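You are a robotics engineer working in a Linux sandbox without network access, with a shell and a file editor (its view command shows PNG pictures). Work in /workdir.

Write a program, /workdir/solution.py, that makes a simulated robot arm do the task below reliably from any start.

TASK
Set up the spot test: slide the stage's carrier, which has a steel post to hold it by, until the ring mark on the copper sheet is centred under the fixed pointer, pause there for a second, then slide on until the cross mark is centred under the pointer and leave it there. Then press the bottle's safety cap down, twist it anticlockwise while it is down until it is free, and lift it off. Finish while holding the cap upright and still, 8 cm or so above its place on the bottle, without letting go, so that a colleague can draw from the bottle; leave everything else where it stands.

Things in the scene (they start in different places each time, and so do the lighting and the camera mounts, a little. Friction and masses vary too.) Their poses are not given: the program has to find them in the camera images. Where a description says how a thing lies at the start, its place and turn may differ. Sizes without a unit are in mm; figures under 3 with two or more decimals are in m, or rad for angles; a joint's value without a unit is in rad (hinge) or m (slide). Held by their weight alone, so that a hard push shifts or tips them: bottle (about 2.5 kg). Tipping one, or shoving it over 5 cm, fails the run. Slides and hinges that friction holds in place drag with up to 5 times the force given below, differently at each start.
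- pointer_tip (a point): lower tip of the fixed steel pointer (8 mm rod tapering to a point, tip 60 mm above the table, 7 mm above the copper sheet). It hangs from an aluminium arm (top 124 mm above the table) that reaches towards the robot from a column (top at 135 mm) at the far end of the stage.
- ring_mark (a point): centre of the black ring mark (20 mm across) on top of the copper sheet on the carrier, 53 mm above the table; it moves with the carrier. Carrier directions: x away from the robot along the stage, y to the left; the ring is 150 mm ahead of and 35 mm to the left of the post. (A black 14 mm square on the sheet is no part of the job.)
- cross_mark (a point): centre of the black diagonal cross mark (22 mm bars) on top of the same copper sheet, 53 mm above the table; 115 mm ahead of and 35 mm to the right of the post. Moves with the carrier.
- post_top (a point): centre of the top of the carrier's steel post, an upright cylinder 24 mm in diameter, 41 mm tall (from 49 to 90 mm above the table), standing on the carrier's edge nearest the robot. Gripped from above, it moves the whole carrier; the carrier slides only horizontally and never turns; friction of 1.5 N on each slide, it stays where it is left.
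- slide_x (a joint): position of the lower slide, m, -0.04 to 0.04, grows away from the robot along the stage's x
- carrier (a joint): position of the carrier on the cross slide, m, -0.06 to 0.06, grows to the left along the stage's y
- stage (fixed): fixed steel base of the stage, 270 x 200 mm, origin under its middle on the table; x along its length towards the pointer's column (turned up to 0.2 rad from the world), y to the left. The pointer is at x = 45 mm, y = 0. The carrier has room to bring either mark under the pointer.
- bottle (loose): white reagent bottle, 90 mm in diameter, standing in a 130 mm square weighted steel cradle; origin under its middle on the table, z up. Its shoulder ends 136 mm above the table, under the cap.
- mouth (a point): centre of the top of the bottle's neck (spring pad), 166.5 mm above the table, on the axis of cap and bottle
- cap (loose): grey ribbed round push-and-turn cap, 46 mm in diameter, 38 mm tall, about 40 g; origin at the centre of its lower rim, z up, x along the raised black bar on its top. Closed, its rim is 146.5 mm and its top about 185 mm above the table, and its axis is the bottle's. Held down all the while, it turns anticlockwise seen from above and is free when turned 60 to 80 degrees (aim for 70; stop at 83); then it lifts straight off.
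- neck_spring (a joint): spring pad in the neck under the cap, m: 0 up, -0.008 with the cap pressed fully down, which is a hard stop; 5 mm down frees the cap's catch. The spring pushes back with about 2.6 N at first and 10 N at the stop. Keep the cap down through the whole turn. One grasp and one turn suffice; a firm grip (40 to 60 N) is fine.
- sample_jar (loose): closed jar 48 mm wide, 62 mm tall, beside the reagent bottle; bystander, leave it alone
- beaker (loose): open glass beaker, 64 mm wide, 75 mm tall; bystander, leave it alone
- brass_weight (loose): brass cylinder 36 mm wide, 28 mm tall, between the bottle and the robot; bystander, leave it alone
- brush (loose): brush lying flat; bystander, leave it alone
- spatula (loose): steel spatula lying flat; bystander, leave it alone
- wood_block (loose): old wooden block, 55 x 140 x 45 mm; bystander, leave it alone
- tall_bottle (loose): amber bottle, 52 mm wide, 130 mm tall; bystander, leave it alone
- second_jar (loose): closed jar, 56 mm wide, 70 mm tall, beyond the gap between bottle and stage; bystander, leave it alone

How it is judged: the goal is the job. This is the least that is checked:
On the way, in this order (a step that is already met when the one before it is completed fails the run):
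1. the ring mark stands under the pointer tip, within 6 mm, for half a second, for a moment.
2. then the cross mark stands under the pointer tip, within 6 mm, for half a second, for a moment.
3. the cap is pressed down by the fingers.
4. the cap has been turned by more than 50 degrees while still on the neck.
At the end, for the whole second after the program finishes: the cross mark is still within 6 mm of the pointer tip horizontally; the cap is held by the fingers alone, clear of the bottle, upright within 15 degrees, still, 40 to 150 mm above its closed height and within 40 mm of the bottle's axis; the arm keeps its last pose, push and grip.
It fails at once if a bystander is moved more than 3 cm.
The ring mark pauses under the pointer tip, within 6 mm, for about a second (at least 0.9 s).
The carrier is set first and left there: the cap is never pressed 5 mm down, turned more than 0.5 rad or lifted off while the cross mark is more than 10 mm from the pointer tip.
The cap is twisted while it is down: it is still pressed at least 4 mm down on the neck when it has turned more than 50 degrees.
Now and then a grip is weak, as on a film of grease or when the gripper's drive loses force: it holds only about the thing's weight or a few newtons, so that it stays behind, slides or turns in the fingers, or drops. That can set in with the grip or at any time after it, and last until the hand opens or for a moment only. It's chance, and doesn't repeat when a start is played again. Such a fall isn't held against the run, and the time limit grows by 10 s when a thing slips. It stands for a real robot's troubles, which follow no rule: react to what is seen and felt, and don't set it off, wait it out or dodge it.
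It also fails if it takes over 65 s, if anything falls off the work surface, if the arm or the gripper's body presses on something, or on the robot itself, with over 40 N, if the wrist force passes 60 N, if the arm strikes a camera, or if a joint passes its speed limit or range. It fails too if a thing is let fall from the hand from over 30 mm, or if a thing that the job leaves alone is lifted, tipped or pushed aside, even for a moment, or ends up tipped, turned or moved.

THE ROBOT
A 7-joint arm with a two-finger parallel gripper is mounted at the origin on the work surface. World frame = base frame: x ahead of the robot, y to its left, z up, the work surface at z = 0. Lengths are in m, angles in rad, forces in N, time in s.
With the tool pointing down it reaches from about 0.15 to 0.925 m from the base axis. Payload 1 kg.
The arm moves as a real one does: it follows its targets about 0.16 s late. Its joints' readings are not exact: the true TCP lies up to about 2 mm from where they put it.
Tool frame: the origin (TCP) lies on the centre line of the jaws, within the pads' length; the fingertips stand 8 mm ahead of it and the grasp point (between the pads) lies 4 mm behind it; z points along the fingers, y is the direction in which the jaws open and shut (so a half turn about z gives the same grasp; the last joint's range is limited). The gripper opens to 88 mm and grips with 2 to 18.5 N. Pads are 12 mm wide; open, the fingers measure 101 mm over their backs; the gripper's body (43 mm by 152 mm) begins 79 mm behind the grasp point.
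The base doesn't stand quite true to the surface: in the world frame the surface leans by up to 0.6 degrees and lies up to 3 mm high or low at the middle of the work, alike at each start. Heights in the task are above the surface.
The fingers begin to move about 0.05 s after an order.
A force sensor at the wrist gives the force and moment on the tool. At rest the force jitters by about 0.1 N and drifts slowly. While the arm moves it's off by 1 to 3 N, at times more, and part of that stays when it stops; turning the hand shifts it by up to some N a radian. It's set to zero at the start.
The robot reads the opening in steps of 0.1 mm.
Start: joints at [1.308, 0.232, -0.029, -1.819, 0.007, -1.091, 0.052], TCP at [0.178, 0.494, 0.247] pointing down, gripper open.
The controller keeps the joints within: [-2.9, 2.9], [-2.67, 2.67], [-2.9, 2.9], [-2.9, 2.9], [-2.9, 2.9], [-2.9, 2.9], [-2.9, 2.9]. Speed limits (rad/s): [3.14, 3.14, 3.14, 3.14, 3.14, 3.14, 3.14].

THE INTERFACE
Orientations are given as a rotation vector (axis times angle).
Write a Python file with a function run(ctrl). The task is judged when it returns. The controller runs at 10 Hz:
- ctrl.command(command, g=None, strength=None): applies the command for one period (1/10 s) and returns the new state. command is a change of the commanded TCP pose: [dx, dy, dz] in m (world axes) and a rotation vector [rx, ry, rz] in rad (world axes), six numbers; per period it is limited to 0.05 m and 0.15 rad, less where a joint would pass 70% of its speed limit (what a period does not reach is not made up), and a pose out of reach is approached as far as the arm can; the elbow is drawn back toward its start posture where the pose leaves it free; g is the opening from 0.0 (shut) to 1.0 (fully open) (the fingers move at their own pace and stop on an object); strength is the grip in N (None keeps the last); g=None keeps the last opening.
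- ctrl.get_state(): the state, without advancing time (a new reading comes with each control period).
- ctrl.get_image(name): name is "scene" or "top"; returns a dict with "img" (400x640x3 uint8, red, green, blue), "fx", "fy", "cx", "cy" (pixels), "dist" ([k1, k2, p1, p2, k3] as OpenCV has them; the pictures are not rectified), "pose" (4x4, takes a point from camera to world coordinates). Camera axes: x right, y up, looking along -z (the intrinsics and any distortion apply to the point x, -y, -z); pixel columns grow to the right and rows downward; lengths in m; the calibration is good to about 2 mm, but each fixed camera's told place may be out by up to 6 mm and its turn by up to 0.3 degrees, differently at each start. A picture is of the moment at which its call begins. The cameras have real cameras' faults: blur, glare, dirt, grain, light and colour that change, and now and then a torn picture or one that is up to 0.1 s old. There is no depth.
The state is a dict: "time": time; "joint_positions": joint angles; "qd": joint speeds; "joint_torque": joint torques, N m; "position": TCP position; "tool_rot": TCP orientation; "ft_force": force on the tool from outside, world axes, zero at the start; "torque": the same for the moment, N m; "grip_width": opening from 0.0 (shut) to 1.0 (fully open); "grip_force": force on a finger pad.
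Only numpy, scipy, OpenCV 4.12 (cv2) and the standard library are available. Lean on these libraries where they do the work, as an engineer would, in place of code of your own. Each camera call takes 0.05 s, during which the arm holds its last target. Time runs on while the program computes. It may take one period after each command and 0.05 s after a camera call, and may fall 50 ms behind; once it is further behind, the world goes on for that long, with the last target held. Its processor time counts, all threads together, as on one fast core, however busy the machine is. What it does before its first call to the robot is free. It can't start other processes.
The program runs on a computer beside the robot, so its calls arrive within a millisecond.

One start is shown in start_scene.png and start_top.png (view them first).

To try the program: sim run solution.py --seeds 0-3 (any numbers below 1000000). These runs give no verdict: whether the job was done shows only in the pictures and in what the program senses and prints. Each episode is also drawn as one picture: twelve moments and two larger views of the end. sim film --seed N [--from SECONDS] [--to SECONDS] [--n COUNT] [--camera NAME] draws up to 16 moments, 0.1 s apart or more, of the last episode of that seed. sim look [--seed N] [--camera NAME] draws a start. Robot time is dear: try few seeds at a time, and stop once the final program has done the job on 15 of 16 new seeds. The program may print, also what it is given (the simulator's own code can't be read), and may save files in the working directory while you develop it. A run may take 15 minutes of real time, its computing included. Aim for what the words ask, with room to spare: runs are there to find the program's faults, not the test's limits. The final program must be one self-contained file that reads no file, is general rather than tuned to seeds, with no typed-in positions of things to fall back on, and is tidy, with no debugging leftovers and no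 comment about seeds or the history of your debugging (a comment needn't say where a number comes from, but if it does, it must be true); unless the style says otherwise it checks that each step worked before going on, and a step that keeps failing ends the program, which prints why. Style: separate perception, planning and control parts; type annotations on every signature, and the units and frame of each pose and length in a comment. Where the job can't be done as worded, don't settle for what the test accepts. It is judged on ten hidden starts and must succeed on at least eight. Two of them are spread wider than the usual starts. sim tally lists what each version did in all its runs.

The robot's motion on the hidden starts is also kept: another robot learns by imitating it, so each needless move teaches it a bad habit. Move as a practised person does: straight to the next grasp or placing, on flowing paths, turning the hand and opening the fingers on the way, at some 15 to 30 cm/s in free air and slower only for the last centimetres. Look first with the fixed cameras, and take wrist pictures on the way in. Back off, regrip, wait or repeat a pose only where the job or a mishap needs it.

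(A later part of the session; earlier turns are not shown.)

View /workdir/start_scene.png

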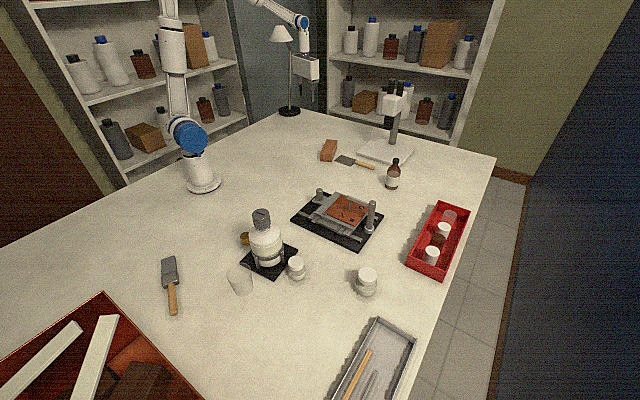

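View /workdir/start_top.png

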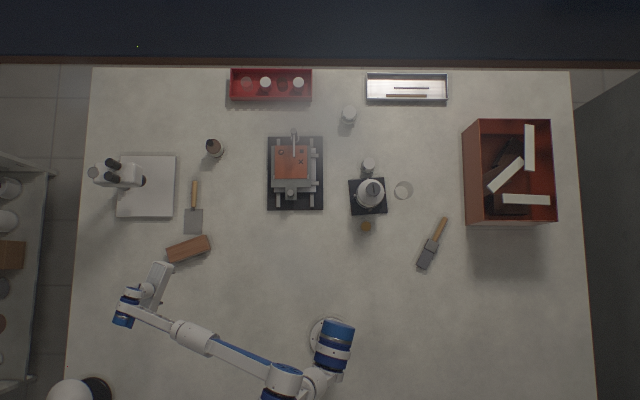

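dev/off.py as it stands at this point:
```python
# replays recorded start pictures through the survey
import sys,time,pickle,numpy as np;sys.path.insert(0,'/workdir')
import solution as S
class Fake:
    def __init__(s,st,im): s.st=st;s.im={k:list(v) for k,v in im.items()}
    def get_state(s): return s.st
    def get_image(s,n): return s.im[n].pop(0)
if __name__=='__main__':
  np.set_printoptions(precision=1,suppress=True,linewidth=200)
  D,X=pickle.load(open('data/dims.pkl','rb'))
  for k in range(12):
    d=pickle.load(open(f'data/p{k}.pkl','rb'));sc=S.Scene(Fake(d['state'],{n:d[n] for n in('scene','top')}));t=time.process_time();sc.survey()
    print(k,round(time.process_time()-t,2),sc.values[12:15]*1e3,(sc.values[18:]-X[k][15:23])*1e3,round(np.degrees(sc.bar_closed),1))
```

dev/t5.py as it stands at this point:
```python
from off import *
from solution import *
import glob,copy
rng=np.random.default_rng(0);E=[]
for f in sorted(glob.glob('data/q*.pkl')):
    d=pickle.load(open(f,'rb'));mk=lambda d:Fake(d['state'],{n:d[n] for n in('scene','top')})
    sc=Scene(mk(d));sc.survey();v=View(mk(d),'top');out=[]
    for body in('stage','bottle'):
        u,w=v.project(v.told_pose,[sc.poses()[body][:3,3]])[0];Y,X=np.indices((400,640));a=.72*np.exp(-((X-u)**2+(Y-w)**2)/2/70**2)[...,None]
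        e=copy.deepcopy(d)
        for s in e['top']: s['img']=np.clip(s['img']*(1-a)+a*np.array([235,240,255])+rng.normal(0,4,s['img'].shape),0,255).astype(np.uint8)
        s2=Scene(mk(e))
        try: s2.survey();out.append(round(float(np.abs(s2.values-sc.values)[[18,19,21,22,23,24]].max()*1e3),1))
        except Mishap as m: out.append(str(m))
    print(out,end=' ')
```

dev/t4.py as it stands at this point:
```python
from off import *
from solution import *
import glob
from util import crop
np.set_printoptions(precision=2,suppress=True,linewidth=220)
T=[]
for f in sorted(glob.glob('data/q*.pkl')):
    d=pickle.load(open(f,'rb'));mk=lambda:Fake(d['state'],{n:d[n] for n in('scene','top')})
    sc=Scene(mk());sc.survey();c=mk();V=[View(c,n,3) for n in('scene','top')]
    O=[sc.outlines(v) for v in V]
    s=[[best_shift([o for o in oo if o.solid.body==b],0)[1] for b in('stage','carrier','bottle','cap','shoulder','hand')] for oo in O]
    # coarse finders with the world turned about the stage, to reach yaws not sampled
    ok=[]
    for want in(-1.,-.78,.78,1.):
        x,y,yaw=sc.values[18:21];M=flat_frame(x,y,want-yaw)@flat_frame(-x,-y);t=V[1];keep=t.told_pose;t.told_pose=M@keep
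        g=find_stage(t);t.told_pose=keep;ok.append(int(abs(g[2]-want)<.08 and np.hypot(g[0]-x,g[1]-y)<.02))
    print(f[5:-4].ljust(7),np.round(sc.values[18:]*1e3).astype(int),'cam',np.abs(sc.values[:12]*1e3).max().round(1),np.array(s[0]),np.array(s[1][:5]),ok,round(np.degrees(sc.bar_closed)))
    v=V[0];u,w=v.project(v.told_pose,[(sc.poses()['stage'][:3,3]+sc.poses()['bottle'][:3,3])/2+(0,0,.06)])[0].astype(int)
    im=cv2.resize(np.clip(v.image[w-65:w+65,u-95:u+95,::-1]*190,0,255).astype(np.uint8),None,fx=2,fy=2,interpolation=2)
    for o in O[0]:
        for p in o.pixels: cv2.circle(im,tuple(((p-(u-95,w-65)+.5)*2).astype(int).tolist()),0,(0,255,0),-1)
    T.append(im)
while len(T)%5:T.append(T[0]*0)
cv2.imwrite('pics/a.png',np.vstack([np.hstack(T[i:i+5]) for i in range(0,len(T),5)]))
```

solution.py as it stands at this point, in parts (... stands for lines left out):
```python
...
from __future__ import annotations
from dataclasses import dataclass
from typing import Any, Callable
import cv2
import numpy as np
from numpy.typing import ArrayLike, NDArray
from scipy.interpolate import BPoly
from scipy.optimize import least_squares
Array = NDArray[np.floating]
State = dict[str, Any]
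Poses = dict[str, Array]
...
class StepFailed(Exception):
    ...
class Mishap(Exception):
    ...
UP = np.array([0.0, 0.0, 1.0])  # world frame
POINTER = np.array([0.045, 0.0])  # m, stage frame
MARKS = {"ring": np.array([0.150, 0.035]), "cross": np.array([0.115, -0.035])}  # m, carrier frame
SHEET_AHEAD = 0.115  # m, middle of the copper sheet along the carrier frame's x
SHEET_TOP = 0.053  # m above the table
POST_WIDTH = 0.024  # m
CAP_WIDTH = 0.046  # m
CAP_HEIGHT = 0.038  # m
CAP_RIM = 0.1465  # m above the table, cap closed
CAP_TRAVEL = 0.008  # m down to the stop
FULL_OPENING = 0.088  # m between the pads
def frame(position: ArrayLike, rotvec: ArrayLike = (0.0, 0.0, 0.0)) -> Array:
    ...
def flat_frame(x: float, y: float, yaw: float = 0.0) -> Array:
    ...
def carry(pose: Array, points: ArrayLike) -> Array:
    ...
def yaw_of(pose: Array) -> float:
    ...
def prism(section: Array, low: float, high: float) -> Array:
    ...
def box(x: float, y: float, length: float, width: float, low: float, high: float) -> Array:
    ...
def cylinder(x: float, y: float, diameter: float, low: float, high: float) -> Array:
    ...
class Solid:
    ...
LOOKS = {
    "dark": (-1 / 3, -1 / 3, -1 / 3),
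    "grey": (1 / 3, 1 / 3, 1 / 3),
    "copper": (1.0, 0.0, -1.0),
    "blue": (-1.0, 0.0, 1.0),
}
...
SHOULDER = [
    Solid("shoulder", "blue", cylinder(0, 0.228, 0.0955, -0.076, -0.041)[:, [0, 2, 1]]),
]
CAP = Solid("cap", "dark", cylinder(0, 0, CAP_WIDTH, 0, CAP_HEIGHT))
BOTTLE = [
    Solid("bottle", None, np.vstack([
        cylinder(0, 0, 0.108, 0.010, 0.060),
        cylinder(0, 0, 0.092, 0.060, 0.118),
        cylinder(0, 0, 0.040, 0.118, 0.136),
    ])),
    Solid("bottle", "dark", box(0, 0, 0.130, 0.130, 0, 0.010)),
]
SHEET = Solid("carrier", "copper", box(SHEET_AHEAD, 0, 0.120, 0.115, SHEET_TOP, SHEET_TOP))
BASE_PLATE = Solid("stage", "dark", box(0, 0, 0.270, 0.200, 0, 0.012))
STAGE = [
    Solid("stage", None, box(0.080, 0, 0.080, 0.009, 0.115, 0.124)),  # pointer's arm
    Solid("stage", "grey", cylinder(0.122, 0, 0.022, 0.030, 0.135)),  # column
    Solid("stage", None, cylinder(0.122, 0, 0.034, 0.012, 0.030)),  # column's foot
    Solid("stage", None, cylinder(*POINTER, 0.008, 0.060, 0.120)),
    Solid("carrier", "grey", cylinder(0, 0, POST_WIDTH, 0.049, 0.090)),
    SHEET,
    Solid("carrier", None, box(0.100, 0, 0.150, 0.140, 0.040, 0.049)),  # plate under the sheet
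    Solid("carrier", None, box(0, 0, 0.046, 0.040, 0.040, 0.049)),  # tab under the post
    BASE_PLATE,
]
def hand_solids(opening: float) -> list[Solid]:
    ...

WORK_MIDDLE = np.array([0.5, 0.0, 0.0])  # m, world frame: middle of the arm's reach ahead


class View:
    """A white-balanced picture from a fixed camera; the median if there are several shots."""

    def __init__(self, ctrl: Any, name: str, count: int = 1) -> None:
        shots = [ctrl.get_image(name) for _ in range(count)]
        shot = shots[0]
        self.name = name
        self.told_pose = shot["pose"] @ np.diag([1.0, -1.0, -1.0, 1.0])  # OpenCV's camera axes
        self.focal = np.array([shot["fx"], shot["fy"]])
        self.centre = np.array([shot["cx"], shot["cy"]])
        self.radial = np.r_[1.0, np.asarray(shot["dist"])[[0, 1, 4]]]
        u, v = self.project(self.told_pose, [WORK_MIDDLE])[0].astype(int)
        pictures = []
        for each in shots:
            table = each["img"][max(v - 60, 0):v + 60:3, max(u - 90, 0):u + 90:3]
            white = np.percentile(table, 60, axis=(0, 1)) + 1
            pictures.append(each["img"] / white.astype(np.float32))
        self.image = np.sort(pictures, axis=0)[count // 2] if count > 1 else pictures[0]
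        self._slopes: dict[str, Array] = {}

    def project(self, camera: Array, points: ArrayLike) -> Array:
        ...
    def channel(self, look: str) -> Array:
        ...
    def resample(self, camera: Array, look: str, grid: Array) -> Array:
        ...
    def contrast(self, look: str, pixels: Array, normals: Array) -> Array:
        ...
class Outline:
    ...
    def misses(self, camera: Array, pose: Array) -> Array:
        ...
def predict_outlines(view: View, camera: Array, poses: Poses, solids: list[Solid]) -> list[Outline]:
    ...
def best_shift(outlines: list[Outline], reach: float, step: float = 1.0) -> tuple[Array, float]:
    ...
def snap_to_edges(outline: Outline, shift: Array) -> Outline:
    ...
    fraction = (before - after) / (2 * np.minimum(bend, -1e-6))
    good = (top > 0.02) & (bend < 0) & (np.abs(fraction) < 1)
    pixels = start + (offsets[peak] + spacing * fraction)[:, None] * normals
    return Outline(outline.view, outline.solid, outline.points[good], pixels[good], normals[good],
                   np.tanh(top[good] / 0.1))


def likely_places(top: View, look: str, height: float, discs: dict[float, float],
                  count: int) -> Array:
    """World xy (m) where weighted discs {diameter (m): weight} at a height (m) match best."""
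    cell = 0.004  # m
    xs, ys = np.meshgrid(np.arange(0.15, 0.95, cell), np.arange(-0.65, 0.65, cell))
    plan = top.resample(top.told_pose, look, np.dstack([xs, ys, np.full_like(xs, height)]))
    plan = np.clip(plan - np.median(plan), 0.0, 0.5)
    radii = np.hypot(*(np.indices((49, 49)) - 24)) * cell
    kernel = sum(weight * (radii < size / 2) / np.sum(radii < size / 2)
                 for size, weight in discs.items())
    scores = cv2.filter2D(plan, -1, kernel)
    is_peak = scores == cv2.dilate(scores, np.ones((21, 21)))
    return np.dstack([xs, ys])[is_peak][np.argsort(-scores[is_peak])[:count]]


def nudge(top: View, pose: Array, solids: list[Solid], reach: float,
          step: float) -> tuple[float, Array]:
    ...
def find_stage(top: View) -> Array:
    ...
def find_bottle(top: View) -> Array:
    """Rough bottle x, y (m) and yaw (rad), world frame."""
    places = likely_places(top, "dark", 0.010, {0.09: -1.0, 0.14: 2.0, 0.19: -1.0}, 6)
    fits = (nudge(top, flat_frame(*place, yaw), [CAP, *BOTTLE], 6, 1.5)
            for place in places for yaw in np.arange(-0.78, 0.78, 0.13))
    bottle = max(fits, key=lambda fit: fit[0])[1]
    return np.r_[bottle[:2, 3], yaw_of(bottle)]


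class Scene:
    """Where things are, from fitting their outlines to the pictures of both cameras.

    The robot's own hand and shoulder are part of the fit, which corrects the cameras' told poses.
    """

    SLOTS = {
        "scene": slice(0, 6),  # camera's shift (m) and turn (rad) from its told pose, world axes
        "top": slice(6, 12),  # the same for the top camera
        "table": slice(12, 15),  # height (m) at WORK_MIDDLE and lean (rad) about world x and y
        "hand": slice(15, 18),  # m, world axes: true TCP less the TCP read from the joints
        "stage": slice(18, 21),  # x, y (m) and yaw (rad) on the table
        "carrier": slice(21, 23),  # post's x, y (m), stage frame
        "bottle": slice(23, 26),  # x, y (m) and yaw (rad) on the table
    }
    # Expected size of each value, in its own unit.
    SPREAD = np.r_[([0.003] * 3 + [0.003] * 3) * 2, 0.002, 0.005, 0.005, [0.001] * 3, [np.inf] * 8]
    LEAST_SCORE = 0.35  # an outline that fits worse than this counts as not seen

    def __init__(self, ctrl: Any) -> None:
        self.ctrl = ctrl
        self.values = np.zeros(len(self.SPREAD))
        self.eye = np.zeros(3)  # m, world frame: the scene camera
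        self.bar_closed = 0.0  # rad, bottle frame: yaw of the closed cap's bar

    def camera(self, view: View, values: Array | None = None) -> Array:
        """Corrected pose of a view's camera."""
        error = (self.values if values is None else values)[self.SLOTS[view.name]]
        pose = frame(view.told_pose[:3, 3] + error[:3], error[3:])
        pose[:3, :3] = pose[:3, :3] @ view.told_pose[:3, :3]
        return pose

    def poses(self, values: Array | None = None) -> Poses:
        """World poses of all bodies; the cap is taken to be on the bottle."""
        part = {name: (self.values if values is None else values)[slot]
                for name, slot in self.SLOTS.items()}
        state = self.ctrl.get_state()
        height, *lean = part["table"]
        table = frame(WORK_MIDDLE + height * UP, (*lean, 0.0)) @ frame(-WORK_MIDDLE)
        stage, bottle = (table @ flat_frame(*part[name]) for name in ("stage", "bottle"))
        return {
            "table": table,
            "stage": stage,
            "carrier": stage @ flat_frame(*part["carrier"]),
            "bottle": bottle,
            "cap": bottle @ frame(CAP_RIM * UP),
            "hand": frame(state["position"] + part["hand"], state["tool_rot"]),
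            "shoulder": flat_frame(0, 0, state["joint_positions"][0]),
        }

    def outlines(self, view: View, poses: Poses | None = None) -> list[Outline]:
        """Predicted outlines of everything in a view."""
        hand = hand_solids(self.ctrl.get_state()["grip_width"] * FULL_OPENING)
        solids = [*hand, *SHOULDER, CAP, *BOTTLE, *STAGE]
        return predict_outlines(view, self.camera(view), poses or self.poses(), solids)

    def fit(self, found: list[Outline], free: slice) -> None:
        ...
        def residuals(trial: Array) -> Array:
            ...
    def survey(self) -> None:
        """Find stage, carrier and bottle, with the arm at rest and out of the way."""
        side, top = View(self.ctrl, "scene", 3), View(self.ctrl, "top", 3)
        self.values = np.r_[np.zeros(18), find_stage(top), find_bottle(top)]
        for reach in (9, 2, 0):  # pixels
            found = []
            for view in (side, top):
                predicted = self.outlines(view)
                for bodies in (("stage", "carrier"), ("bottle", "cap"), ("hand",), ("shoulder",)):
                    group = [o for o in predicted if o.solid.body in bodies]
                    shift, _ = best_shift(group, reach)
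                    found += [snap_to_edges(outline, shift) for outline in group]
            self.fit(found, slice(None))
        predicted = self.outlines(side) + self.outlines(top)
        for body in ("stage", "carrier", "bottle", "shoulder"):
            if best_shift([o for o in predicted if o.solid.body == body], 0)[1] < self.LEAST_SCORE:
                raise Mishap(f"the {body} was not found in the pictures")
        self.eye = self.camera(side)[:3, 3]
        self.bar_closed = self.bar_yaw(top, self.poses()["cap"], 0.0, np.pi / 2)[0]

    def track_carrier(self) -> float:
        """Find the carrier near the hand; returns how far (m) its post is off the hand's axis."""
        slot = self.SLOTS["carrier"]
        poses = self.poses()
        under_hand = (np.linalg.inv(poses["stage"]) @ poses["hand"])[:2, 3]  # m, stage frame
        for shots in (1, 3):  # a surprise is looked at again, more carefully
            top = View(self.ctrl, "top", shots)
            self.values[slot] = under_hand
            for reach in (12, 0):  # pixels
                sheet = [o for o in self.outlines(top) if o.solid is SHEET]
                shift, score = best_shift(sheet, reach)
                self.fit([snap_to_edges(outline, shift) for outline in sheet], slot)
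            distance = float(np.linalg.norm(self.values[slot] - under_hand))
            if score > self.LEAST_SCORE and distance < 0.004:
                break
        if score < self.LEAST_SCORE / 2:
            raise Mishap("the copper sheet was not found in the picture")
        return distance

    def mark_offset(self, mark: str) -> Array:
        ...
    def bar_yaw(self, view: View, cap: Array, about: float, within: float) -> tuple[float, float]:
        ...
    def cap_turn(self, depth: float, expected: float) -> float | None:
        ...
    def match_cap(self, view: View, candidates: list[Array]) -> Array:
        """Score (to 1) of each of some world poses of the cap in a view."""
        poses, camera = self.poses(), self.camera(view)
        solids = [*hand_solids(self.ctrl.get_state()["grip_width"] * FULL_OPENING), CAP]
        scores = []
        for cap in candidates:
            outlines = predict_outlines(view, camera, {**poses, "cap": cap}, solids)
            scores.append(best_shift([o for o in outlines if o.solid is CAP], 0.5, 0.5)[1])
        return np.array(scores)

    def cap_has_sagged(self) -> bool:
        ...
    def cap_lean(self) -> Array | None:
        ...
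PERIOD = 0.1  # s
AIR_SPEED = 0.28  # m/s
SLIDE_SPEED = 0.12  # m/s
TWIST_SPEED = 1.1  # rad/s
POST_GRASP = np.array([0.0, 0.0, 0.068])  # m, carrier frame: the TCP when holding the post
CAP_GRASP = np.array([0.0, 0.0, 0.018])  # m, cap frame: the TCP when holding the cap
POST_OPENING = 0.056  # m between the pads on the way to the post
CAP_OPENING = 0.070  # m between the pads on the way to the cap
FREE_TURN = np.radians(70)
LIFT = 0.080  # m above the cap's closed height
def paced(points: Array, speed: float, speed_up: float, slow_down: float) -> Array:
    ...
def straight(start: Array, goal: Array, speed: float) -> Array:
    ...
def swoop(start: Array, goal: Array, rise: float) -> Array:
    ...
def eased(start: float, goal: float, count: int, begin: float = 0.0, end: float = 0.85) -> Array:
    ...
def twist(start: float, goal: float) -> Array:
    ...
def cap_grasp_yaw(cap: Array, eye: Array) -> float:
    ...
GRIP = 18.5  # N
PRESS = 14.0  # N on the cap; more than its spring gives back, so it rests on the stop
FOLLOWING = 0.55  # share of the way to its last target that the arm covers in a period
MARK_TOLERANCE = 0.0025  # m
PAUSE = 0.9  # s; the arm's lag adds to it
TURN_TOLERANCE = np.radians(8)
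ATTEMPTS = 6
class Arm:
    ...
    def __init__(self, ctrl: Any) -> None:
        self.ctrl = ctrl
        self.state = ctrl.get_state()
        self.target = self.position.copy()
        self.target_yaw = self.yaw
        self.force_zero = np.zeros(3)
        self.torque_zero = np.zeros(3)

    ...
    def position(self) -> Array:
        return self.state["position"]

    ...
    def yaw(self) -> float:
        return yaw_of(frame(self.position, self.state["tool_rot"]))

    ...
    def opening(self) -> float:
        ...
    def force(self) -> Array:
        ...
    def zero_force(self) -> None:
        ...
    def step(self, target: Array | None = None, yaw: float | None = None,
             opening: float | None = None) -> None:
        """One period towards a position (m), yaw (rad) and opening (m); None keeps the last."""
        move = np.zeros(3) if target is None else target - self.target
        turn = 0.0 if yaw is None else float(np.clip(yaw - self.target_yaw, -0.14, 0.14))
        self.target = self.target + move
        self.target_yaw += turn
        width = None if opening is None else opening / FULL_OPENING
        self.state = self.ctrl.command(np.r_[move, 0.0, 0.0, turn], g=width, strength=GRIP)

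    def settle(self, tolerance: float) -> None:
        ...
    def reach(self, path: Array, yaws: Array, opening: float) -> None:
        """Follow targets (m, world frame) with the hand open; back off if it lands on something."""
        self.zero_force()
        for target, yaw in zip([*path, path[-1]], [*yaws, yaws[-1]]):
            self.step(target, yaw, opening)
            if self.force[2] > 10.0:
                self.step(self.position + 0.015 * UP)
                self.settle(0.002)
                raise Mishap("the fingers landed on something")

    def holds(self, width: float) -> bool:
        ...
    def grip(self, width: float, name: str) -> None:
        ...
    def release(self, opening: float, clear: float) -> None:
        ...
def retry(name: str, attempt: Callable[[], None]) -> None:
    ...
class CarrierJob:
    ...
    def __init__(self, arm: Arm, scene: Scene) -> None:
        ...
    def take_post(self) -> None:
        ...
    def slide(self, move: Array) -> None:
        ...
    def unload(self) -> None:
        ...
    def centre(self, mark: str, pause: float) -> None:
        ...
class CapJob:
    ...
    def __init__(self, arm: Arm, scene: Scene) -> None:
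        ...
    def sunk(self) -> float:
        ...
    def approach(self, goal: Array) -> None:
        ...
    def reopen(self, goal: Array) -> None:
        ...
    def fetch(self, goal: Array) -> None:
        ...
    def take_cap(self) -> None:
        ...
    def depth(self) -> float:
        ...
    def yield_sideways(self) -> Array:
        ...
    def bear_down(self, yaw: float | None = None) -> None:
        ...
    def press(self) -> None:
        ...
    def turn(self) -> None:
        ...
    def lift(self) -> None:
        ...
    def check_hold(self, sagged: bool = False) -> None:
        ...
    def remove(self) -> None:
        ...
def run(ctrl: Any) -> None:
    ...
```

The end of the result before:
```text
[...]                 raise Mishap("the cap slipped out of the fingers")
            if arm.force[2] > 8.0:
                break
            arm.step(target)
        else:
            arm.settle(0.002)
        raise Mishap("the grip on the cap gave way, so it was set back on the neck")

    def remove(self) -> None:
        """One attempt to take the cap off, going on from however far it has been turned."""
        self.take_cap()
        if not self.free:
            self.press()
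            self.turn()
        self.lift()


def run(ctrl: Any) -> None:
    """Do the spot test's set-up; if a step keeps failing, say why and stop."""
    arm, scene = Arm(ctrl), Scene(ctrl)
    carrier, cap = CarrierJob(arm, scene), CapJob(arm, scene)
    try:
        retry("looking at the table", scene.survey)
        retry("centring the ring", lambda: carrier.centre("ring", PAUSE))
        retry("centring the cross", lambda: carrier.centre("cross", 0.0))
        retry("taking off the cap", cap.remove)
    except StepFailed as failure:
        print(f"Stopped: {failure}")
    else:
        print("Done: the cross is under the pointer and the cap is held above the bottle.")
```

```bash
cd /workdir; python3 - <<'E'
s=open('solution.py').read()
a=s.index("    plan = np.clip(plan - np.median(plan)");b=s.index("    is_peak =")
s=s[:a]+'''    plan -= cv2.GaussianBlur(plan, (0, 0), 0.06 / cell)  # takes out glare and uneven light
    radii = np.hypot(*(np.indices((49, 49)) - 24)) * cell
    kernel = sum(weight * (radii < size / 2) / np.sum(radii < size / 2)
                 for size, weight in discs.items())
    spread = np.sqrt(cv2.blur(plan**2, kernel.shape) + 0.02**2)
    scores = cv2.filter2D(plan, -1, kernel) / spread
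'''+s[b:]
s=s.replace('''        self.ctrl = ctrl
        self.values = np.zeros(len(self.SPREAD))
''','''        self.ctrl = ctrl
        self.state = ctrl.get_state()  # the robot when the last picture was taken
        self.values = np.zeros(len(self.SPREAD))
''')
s=s.replace('''    def camera(self, view: View, values''','''    def look(self, name: str, shots: int) -> View:
        """A fresh view from a camera."""
        self.state = self.ctrl.get_state()
        return View([self.ctrl.get_image(name) for _ in range(shots)], name)

    def camera(self, view: View, values''')
s=s.replace('''    def __init__(self, ctrl: Any, name: str, count: int = 1) -> None:
        shots = [ctrl.get_image(name) for _ in range(count)]
''','''    def __init__(self, shots: list[dict[str, Any]], name: str) -> None:
''').replace("self.image = np.sort(pictures, axis=0)[count // 2] if count > 1 else pictures[0]","self.image = np.sort(pictures, axis=0)[len(shots) // 2] if shots[1:] else pictures[0]")
s=s.replace("View(self.ctrl, ","self.look(")
s=s.replace("        state = self.ctrl.get_state()\n        height","        height").replace('''frame(state["position"] + part["hand"], state["tool_rot"])''','''frame(self.state["position"] + part["hand"], self.state["tool_rot"])''').replace('flat_frame(0, 0, state["joint','flat_frame(0, 0, self.state["joint')
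s=s.replace('self.ctrl.get_state()["','self.state["')
s=s.replace('''    def outlines(self, view: View, poses: Poses | None = None)''','''    def outlines(self, view: View)''').replace("poses or self.poses()","self.poses()")
s=s.replace('''        poses = self.poses()
        under_hand = (np.linalg.inv(poses["stage"]) @ poses["hand"])[:2, 3]  # m, stage frame
''','').replace('''            self.values[slot] = under_hand
''','''            poses = self.poses()
            under_hand = (np.linalg.inv(poses["stage"]) @ poses["hand"])[:2, 3]  # m, stage frame
            self.values[slot] = under_hand
''')
s=s.replace('''        rim = self.state["position"] - CAP_GRASP  # m, world frame
''','').replace('''            side = self.look("scene", shots)
            scores = self.match_cap''','''            side = self.look("scene", shots)
            rim = self.state["position"] - CAP_GRASP  # m, world frame
            scores = self.match_cap''')
s=s.replace("LEAST_SCORE = 0.35","LEAST_SCORE = 0.5").replace("if score < self.LEAST_SCORE / 2:","if score < self.LEAST_SCORE / 3:")
s=s.replace('''        move = np.zeros(3) if target is None else target - self.target
''','''        move = np.zeros(3) if target is None else target - self.target
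        move = move * min(1.0, 0.045 / max(np.linalg.norm(move), 1e-9))  # the controller's limits
''')
s=s.replace("            if self.force[2] > 10.0:","            if self.force[2] > 10.0 and np.linalg.norm(target - path[-1]) < 0.06:")
open('solution.py','w').write(s)
s=open('dev/t5.py').read().replace("View(mk(d),'top')","View(d['top'],'top')");open('dev/t5.py','w').write(s)
s=open('dev/t4.py').read().replace("View(c,n,3)","View(d[n],n)");open('dev/t4.py','w').write(s)
E
OMP_NUM_THREADS=1 python3 dev/t5.py; echo; OMP_NUM_THREADS=1 python3 dev/t4.py | cut -c1-62,130-; OMP_NUM_THREADS=1 python3 dev/off.py
```

```text
[1.9, 0.4] ['the bottle was not found in the pictures', 'the bottle was not found in the pictures'] [0.9, 405.0] [0.5, 'the bottle was not found in the pictures'] [0.9, 0.5] [1.0, 'the bottle was not found in the pictures'] [0.7, 'the bottle was not found in the pictures'] [0.9, 0.3] [0.9, 'the bottle was not found in the pictures'] ['the carrier was not found in the pictures', 308.7] [0.4, 419.4] ['the stage was not found in the pictures', 0.2] ['the bottle was not found in the pictures', 'the bottle was not found in the pictures'] [1.7, 0.3] [0.7, 0.4] ['the stage was not found in the pictures', 331.9] [0.4, 395.3] [1.4, 0.6] [1.1, 0.3] [0.6, 395.0] [0.4, 0.4] [0.4, 0.2] ['the bottle was not found in the pictures', 'the bottle was not found in the pictures'] [0.7, 436.1] 
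q14588  [ 563  272  486 -114   32  630 -220  -81] cam 3.5 [0.8 1
q17     [ 652   83 -430  -90  -15  689 -191  -60] cam 3.8 [0.9 -2
q18323  [ 553  209  313  -57   -8  484 -179  196] cam 3.0 [0.9 -1
q24545  [ 548   80   10  -62   -9  544 -120   94] cam 3.7 [0.8 -2
q25789  [ 612  114  270  -74   42  501 -188   91] cam 5.3 [0.9 1
q27445  [ 632  156  -96  -92   41  443 -233 -200] cam 3.5 [0.8 -1
q33364  [ 513   85  123  -55   31  451 -293 -391] cam 4.5 [0.8 -1
q37275  [ 536  216  355 -124  -12  544 -147 -234] cam 4.0 [0.9 -1
q38137  [ 517  164  -61 -104   50  891  140   10] cam 5.9 [0.9 87
q39433  [ 472  328  343  -55   15  617 -174 -285] cam 2.7 [0.7 1
q49537  [ 581   73 -387  -84   22  544 -282  -36] cam 4.9 [0.8 -1
q49595  [ 540  104 -517  -69   45  638 -298  113] cam 2.7 [0.8 -1
q61008  [ 577  226  440 -104   -1  889  133    4] cam 2.8 [0.9 -90
q62124  [ 516  176  491  -61   52  507 -269  307] cam 6.2 [0.8 -1
q62644  [ 617  121  -79 -111   -1  536 -287   29] cam 2.5 [0.8 1
q62851  [ 605  185 -137 -102   19  560 -112 -340] cam 5.5 [0.9 -1
q64576  [ 615  181 -389 -124  -20  496  -64  -55] cam 6.1 [0.9 1
q72757  [ 553  240  249  -77   -6  472 -134 -136] cam 3.9 [0.9 1
q76915  [ 593  280  706  -70   17  588 -237  142] cam 6.4 [0.9 -1
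q77336  [ 623  135 -392  -75    0  498 -113  256] cam 5.6 [0.9 -2
q79115  [ 624  106 -103  -67   31  546 -223  244] cam 5.2 [0.8 -1
q85530  [ 514  162 -428  -86   19  560 -218  -35] cam 3.2 [0.9 -1
q88887  [555 220 125 -65  53 892 139   9] cam 4.3 [0.94 0.96 0
q91836  [ 501  182  -23  -72   -2  565 -302  295] cam 3.4 [0.9 -2
0 0.53 [-2.4  1.1 -1.5] [ 1.   0.6 -0.5 -0.  -0.3  0.7 -0.   0.7] -2.3
1 0.48 [-3.5  0.4 -3.8] [ 0.3  0.9  0.   0.2 -0.1  0.1  0.3 -1.2] 1.1
2 0.52 [-2.2 -1.1 -2. ] [ 0.4  0.2  0.8 -0.1 -0.2  0.2  0.2 -0.1] 1.1
3 0.5 [-3.3 -2.9 -2.7] [ 0.2  0.7  0.9  0.  -0.3  0.3 -0.1 -0.8] -0.6
4 0.51 [-3.  -3.1 -4.6] [ 0.3  0.6 -0.9 -0.3 -0.3 -0.   0.2 -1.3] 1.1
5 0.46 [-3.4 -0.2 -1.5] [ 0.3  0.7  0.8 -0.  -0.4 -0.   0.1 -0. ] 2.8
6 0.48 [-4.  -1.1 -4.1] [ 0.3  1.1  0.9 -0.  -0.1  0.   0.5  0.7] -2.3
7 0.49 [-3.3 -1.3 -3. ] [ 0.4  0.8  0.3 -0.  -0.2  0.1 -0.  -1.6] -2.3
8 0.52 [-2.8 -2.7 -2.4] [ 0.3  0.4  0.2 -0.1 -0.2  0.2 -0.2 -1.2] 1.1
9 0.52 [-3.   0.8 -3.3] [ 0.2  0.8 -0.1 -0.1 -0.3 -0.1  0.3 -0.4] 1.1
10 0.49 [-2.6 -2.1 -4.9] [-0.   0.6 -0.4  0.1 -0.4 -0.2  0.4 -0.4] 1.1
11 0.5 [-3.7 -0.8 -1.1] [-0.   0.6  0.1  0.1 -0.1 -0.2 -0.  -1.3] -0.6
```

```bash
cd /workdir; python3 - <<'E'
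s=open('solution.py').read()
a=s.index("def likely_places");b=s.index("def nudge")
s=s[:a]+'''def likely_squares(top: View, look: str, side: float, height: float, count: int) -> list[Array]:
    """Poses on the table under the best matches for a square (m) lying at a height (m)."""
    cell = 0.004  # m
    xs, ys = np.meshgrid(np.arange(0.15, 0.95, cell), np.arange(-0.65, 0.65, cell))
    plan = top.resample(top.told_pose, look, np.dstack([xs, ys, np.full_like(xs, height)]))
    plan = cv2.GaussianBlur(plan, (0, 0), 1.0)
    slopes = cv2.merge([cv2.Scharr(plan, -1, 1, 0), cv2.Scharr(plan, -1, 0, 1)]) / -32
    # Edges count by their direction, hardly by their strength, which glare takes away.
    slopes /= np.sqrt((slopes**2).sum(axis=2, keepdims=True) + 0.02**2)
    offsets = (np.dstack(np.indices((49, 49))[::-1]) - 24) * cell  # m, world x and y
    yaws = np.linspace(-np.pi / 4, np.pi / 4, 12, endpoint=False)
    padded = cv2.copyMakeBorder(slopes, 24, 24, 24, 24, cv2.BORDER_CONSTANT)
    matches = []
    for yaw in yaws:
        axes = flat_frame(0, 0, yaw)[:2, :2]
        local = offsets @ axes
        on_side = np.exp(-((np.abs(local) - side / 2) / 0.003) ** 2)
        normals = (np.sign(local) * on_side * (np.abs(local[..., ::-1]) < side / 2)) @ axes.T
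        matches.append(cv2.matchTemplate(padded, normals.astype(np.float32), cv2.TM_CCORR))
    scores = np.max(matches, axis=0)
    is_peak = scores == cv2.dilate(scores, np.ones((21, 21)))
    places = np.dstack([xs, ys, yaws[np.argmax(matches, axis=0)]])[is_peak]
    return [flat_frame(*place) for place in places[np.argsort(-scores[is_peak])[:count]]]


'''+s[b:]
a=s.index("def nudge");b=s.index("class Scene")
s=s[:a]+'''def nudge(view: View, pose: Array, solids: list[Solid], reach: float) -> tuple[float, Array]:
    """Score and pose of a body after sliding it over the table, by up to reach pixels, to fit."""
    poses = {"cap": pose @ frame(CAP_RIM * UP), solids[-1].body: pose}
    outlines = predict_outlines(view, view.told_pose, poses, solids)
    shift, score = best_shift(outlines, reach, 1.5 if reach > 10 else 1.0)
    probe = 0.01  # m
    pixels = view.project(view.told_pose, pose[:3, 3] + probe * np.eye(3, k=-1))
    return score, flat_frame(*probe * np.linalg.solve((pixels[1:] - pixels[0]).T, shift)) @ pose


def find_stage(top: View) -> Array:
    """Rough stage x, y (m) and yaw (rad), world frame, and the post's x, y (m), stage frame."""
    to_post = flat_frame(-SHEET_AHEAD, 0)
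    to_base = flat_frame(-0.030, 0)  # from the sheet, with the slides in mid-travel
    guesses = []
    for square in likely_squares(top, "copper", 0.118, SHEET_TOP, 4):
        sheet_score, carrier = max(
            (nudge(top, square @ flat_frame(0, 0, yaw) @ to_post, [SHEET], 2)
             for yaw in np.linspace(-0.08, 0.08, 5)), key=lambda fit: fit[0])
        # The sheet is nearly square, so the base plate has to settle which way it lies.
        for turn in (0.0, -np.copysign(np.pi / 2, yaw_of(carrier))):
            sheet = carrier @ flat_frame(SHEET_AHEAD, 0, turn)
            base_score, stage = nudge(top, sheet @ to_base, [BASE_PLATE], 21)
            post = (np.linalg.inv(stage) @ sheet @ to_post)[:2, 3]
            guesses.append((sheet_score + base_score, np.r_[stage[:2, 3], yaw_of(stage), post]))
    return max(guesses, key=lambda guess: guess[0])[1]


def find_bottle(top: View, side: View) -> Array:
    """Rough bottle x, y (m) and yaw (rad), world frame: the cradle that both cameras agree on."""
    bottle = max(
        likely_squares(top, "dark", 0.130, 0.008, 12),
        key=lambda pose: sum(nudge(view, pose, [CAP, *BOTTLE], reach)[0]
                             for view, reach in ((top, 2), (side, 9))))
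    return np.r_[bottle[:2, 3], yaw_of(bottle)]


'''+s[b:]
s=s.replace("find_bottle(top)]","find_bottle(top, side)]")
s=s.replace('''        predicted = self.outlines(side) + self.outlines(top)
        for body in ("stage", "carrier", "bottle", "shoulder"):
            if best_shift([o for o in predicted if o.solid.body == body], 0)[1] < self.LEAST_SCORE:
                raise Mishap(f"the {body} was not found in the pictures")
''','''        for view in (side, top):
            predicted = self.outlines(view)
            for bodies in self.GROUPS[:3]:
                group = [o for o in predicted if o.solid.body in bodies]
                if best_shift(group, 0)[1] < self.LEAST_SCORE:
                    raise Mishap(f"the {bodies[0]} was not found in the {view.name} picture")
''').replace('''(("stage", "carrier"), ("bottle", "cap"), ("hand",), ("shoulder",)):''',"self.GROUPS:").replace("    LEAST_SCORE = 0.5",'''    GROUPS = (("stage", "carrier"), ("bottle", "cap"), ("shoulder",), ("hand",))  # sought as one
    LEAST_SCORE = 0.4''').replace("LEAST_SCORE / 3","LEAST_SCORE / 2")
open('solution.py','w').write(s)
E
OMP_NUM_THREADS=1 python3 dev/t5.py; echo; OMP_NUM_THREADS=1 python3 dev/t4.py ; OMP_NUM_THREADS=1 python3 dev/off.py
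```

```text
[1.9, 0.3] [0.7, 'the bottle was not found in the top picture'] [0.9, 'the bottle was not found in the top picture'] [0.5, 'the bottle was not found in the top picture'] ['the stage was not found in the top picture', 'the bottle was not found in the top picture'] [1.0, 'the bottle was not found in the top picture'] [0.7, 'the bottle was not found in the top picture'] [0.9, 0.3] [0.6, 'the bottle was not found in the top picture'] [0.5, 0.2] [0.4, 'the bottle was not found in the top picture'] ['the stage was not found in the scene picture', 0.2] [1.1, 'the bottle was not found in the top picture'] [1.7, 0.3] [0.7, 'the bottle was not found in the top picture'] ['the stage was not found in the scene picture', 'the bottle was not found in the top picture'] [0.4, 0.4] [1.4, 'the bottle was not found in the top picture'] [1.1, 0.3] [0.6, 'the bottle was not found in the top picture'] [0.4, 0.4] [0.3, 0.2] ['the stage was not found in the scene picture', 'the bottle was not found in the top picture'] [0.7, 'the bottle was not found in the top picture'] 
q14588  [ 563  272  486 -114   32  630 -220  -81] cam 3.5 [0.89 0.83 0.87 0.79 0.82 0.72] [0.86 0.99 0.97 0.59 0.86] [1, 1, 1, 1] 1
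q17     [ 652   83 -430  -90  -15  689 -191  -60] cam 3.8 [0.95 0.98 0.94 0.97 0.96 0.9 ] [0.89 0.98 0.9  0.63 0.92] [1, 1, 1, 1] -2
q18323  [ 553  209  313  -57   -8  484 -179  196] cam 3.0 [0.92 0.8  0.93 0.8  0.95 0.9 ] [0.97 0.92 0.93 0.74 0.88] [1, 1, 1, 1] -1
q24545  [ 548   80    9  -62   -9  544 -120   94] cam 3.7 [0.88 0.92 0.89 0.48 0.88 0.88] [0.98 0.96 0.98 0.38 0.8 ] [1, 1, 1, 1] -2
q25789  [ 612  114  270  -74   42  501 -188   91] cam 5.3 [0.91 0.96 0.96 0.93 0.94 0.82] [0.72 0.87 0.92 0.8  0.78] [1, 1, 1, 1] 1
q27445  [ 632  156  -96  -92   41  443 -233 -199] cam 3.5 [0.89 0.84 0.81 0.84 0.9  0.72] [0.92 0.98 0.95 0.83 0.86] [1, 1, 1, 1] -1
q33364  [ 513   85  123  -55   31  451 -293 -391] cam 4.5 [0.88 0.88 0.82 0.79 0.92 0.75] [0.96 0.97 0.95 0.5  0.9 ] [1, 1, 1, 1] -1
q37275  [ 536  216  355 -124  -12  544 -147 -234] cam 4.1 [0.96 0.9  0.72 0.77 0.9  0.9 ] [0.91 0.99 0.97 0.69 0.83] [1, 1, 1, 1] -1
q38137  [ 517  163  -62 -104   50  512 -209 -348] cam 4.9 [0.95 0.93 0.87 0.95 0.94 0.9 ] [0.92 0.95 0.88 0.67 0.85] [1, 1, 1, 1] 1
q39433  [ 472  328  343  -55   15  617 -174 -285] cam 2.7 [0.76 0.39 0.7  0.77 0.79 0.7 ] [0.93 0.97 0.89 0.64 0.89] [1, 1, 1, 1] 1
q49537  [ 581   73 -387  -84   22  544 -282  -36] cam 4.9 [0.9  0.92 0.83 0.78 0.84 0.82] [0.98 0.95 0.95 0.6  0.87] [1, 1, 1, 1] -1
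q49595  [ 540  104 -517  -69   45  638 -298  113] cam 2.7 [0.85 0.74 0.85 0.66 0.88 0.75] [0.92 0.97 0.97 0.42 0.92] [1, 1, 1, 1] -1
q61008  [ 577  227  440 -104   -1  684 -113  265] cam 2.8 [0.95 0.79 0.87 0.81 0.88 0.8 ] [0.94 0.96 0.88 0.57 0.86] [1, 1, 1, 1] -1
q62124  [ 516  176  490  -61   52  507 -269  307] cam 6.2 [0.84 0.9  0.8  0.65 0.85 0.85] [0.98 0.95 0.97 0.69 0.9 ] [1, 1, 1, 1] -1
q62644  [ 617  121  -79 -111   -1  536 -287   29] cam 2.4 [0.88 0.96 0.98 0.8  0.89 0.87] [0.97 0.97 0.96 0.57 0.83] [1, 1, 1, 1] 1
q62851  [ 605  185 -137 -102   19  560 -112 -340] cam 5.5 [0.96 0.88 0.86 0.99 0.96 0.87] [0.83 0.86 0.86 0.84 0.86] [1, 1, 1, 1] -1
q64576  [ 615  181 -389 -124  -20  496  -64  -55] cam 6.0 [0.95 0.95 0.86 0.78 0.95 0.83] [0.94 0.97 0.94 0.82 0.91] [1, 1, 1, 1] 1
q72757  [ 553  240  249  -77   -6  472 -134 -136] cam 3.9 [0.96 0.89 0.88 0.91 0.95 0.9 ] [0.95 0.95 0.89 0.73 0.77] [1, 1, 1, 1] 1
q76915  [ 593  280  706  -70   17  588 -237  142] cam 6.4 [0.96 0.87 0.86 0.78 0.9  0.8 ] [0.89 0.99 0.95 0.57 0.87] [1, 1, 1, 1] -1
q77336  [ 623  135 -392  -75    0  498 -113  256] cam 5.6 [0.95 0.93 0.89 0.85 0.96 0.73] [0.9  0.98 0.82 0.8  0.94] [1, 1, 1, 1] -2
q79115  [ 624  106 -103  -67   31  546 -223  244] cam 5.2 [0.89 0.89 0.97 0.72 0.84 0.86] [0.99 0.94 0.99 0.5  0.86] [1, 1, 1, 1] -1
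q85530  [ 514  162 -428  -86   19  560 -218  -35] cam 3.2 [0.95 0.93 0.94 0.7  0.85 0.88] [0.96 0.97 0.96 0.37 0.82] [1, 1, 1, 1] -1
q88887  [ 555  220  123  -64   53  613 -115  179] cam 4.4 [0.94 0.95 0.99 0.96 0.96 0.86] [0.95 0.95 0.91 0.69 0.89] [1, 1, 1, 1] 1
q91836  [ 501  182  -23  -73   -2  565 -302  295] cam 3.4 [0.94 0.88 0.94 0.94 0.92 0.79] [0.96 0.97 0.87 0.79 0.9 ] [1, 1, 1, 1] -2
0 0.61 [-2.5  1.1 -1.6] [ 1.   0.6 -0.6 -0.  -0.3  0.7 -0.   0.7] -2.3
1 0.59 [-3.5  0.4 -3.9] [ 0.3  1.   0.1  0.2 -0.1  0.1  0.3 -1.3] 1.1
2 0.64 [-2.2 -1.2 -2. ] [ 0.4  0.2  0.8 -0.1 -0.2  0.1  0.2 -0.2] 1.1
3 0.61 [-3.3 -2.9 -2.6] [ 0.2  0.7  1.   0.  -0.3  0.3 -0.1 -0.7] -0.6
4 0.59 [-3.  -3.1 -4.6] [ 0.3  0.6 -1.  -0.3 -0.3 -0.   0.2 -1.3] 1.1
5 0.55 [-3.4 -0.2 -1.5] [ 0.3  0.7  0.8 -0.  -0.4  0.   0.1 -0.3] 2.8
6 0.58 [-4.  -1.1 -4.1] [ 0.3  1.1  1.   0.  -0.1  0.   0.5  0.4] -0.6
7 0.64 [-3.3 -1.2 -3. ] [ 0.5  0.7  0.5 -0.  -0.2  0.2 -0.1 -1.6] -2.3
8 0.6 [-2.8 -2.7 -2.4] [ 0.3  0.4  0.3 -0.1 -0.2  0.2 -0.2 -0.8] 1.1
9 0.61 [-3.   0.8 -3.3] [ 0.2  0.8  0.1 -0.1 -0.3 -0.1  0.3 -0.4] 1.1
10 0.56 [-2.5 -2.2 -4.8] [ 0.   0.6 -0.4  0.1 -0.4 -0.1  0.4 -0.3] 1.1
11 0.56 [-3.7 -0.7 -1.1] [-0.   0.6  0.1  0.1 -0.1 -0.2 -0.  -1.5] -0.6
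```

```bash
cd /workdir; cat > dev/t6.py <<'E'
from off import *
from solution import *
import glob,copy
Scene.LEAST_SCORE=-1
rng=np.random.default_rng(0)
for f in sorted(glob.glob('data/q*.pkl')):
    d=pickle.load(open(f,'rb'));mk=lambda d:Fake(d['state'],{n:d[n] for n in('scene','top')})
    sc=Scene(mk(d));sc.survey();v=View(d['top'],'top');out=[]
    for body in('stage','bottle'):
        u,w=v.project(v.told_pose,[sc.poses()[body][:3,3]])[0];Y,X=np.indices((400,640));a=.72*np.exp(-((X-u)**2+(Y-w)**2)/2/70**2)[...,None]
        e=copy.deepcopy(d)
        for s in e['top']: s['img']=np.clip(s['img']*(1-a)+a*np.array([235,240,255])+rng.normal(0,4,s['img'].shape),0,255).astype(np.uint8)
        s2=Scene(mk(e));s2.survey()
        sco=[round(best_shift([o for o in s2.outlines(View(e[n],n)) if o.solid.body in g],0)[1],2) for n in('scene','top') for g in Scene.GROUPS[:2]]
        out+=[(np.abs(s2.values-sc.values)[[18,19,21,22,23,24]]*1e3).round().astype(int).tolist(),sco,round(np.degrees(s2.bar_closed))]
    print(*out)
E
OMP_NUM_THREADS=1 python3 dev/t6.py
```

```text
[0, 1, 0, 2, 0, 0] [0.87, 0.84, 0.51, 0.79] 3 [0, 0, 0, 0, 0, 0] [0.87, 0.84, 0.86, 0.41] 3
[1, 0, 0, 0, 1, 0] [0.96, 0.96, 0.44, 0.56] -4 [0, 0, 0, 0, 0, 0] [0.96, 0.96, 0.7, 0.34] -2
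[0, 0, 0, 1, 0, 0] [0.88, 0.89, 0.52, 0.78] -1 [0, 0, 0, 0, 1, 0] [0.88, 0.89, 0.85, 0.39] -1
[0, 0, 0, 0, 0, 0] [0.9, 0.73, 0.56, 0.56] -2 [0, 0, 0, 0, 0, 0] [0.9, 0.73, 0.72, 0.4] -4
[0, 0, 0, 1, 0, 0] [0.94, 0.95, 0.32, 0.69] 1 [0, 0, 0, 1, 0, 0] [0.93, 0.95, 0.57, 0.39] 1
[1, 1, 0, 1, 0, 0] [0.87, 0.83, 0.42, 0.75] -1 [0, 1, 0, 0, 0, 0] [0.87, 0.83, 0.8, 0.34] -1
[0, 1, 0, 1, 0, 0] [0.88, 0.81, 0.54, 0.69] -1 [0, 0, 0, 0, 0, 0] [0.88, 0.81, 0.88, 0.38] -2
[0, 0, 0, 1, 0, 0] [0.93, 0.74, 0.54, 0.79] -1 [0, 0, 0, 0, 0, 0] [0.94, 0.74, 0.84, 0.46] -2
[0, 0, 0, 1, 0, 0] [0.95, 0.9, 0.48, 0.66] 1 [0, 1, 0, 0, 0, 0] [0.95, 0.9, 0.8, 0.3] -1
[0, 0, 1, 0, 0, 0] [0.64, 0.73, 0.58, 0.79] 1 [0, 0, 0, 0, 0, 0] [0.64, 0.73, 0.92, 0.41] 1
[0, 0, 0, 0, 0, 0] [0.91, 0.81, 0.49, 0.69] -1 [0, 0, 0, 0, 1, 0] [0.91, 0.81, 0.83, 0.37] -2
[280, 113, 29, 48, 1, 0] [0.33, 0.77, 0.23, 0.68] -1 [0, 0, 0, 0, 0, 0] [0.81, 0.78, 0.84, 0.4] -1
[0, 0, 0, 1, 0, 0] [0.88, 0.84, 0.51, 0.65] -1 [0, 0, 0, 0, 0, 0] [0.88, 0.84, 0.83, 0.35] -1
[0, 0, 0, 2, 0, 0] [0.85, 0.74, 0.62, 0.83] -1 [0, 0, 0, 0, 0, 0] [0.86, 0.74, 0.93, 0.45] -1
[0, 1, 0, 1, 0, 0] [0.91, 0.91, 0.46, 0.71] -1 [0, 0, 0, 0, 0, 0] [0.91, 0.91, 0.86, 0.37] 3
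[40, 786, 52, 6, 0, 0] [0.29, 0.91, 0.34, 0.56] -1 [0, 1, 0, 0, 0, 0] [0.93, 0.91, 0.51, 0.27] 3
[0, 0, 0, 0, 0, 0] [0.95, 0.83, 0.59, 0.73] -1 [0, 0, 0, 0, 0, 0] [0.95, 0.83, 0.82, 0.46] -1
[0, 0, 0, 1, 0, 0] [0.94, 0.89, 0.44, 0.68] 1 [0, 1, 0, 0, 0, 0] [0.94, 0.89, 0.78, 0.28] -1
[0, 1, 0, 1, 0, 0] [0.93, 0.83, 0.51, 0.79] -1 [0, 0, 0, 0, 0, 0] [0.93, 0.83, 0.87, 0.41] -1
[1, 1, 0, 0, 0, 0] [0.95, 0.88, 0.42, 0.54] -2 [1, 1, 0, 0, 0, 0] [0.95, 0.88, 0.65, 0.29] -1
[0, 0, 0, 0, 0, 0] [0.89, 0.87, 0.69, 0.79] -1 [0, 0, 0, 0, 0, 0] [0.89, 0.87, 0.92, 0.56] -1
[0, 0, 0, 0, 0, 0] [0.95, 0.85, 0.65, 0.74] -1 [0, 0, 0, 0, 0, 0] [0.95, 0.85, 0.92, 0.45] -1
[301, 12, 51, 74, 0, 0] [0.37, 0.98, 0.16, 0.66] -1 [0, 0, 0, 0, 0, 0] [0.94, 0.98, 0.81, 0.35] -1
[0, 0, 0, 1, 0, 0] [0.92, 0.94, 0.52, 0.75] -2 [0, 0, 0, 0, 0, 0] [0.92, 0.94, 0.9, 0.39] -2
```

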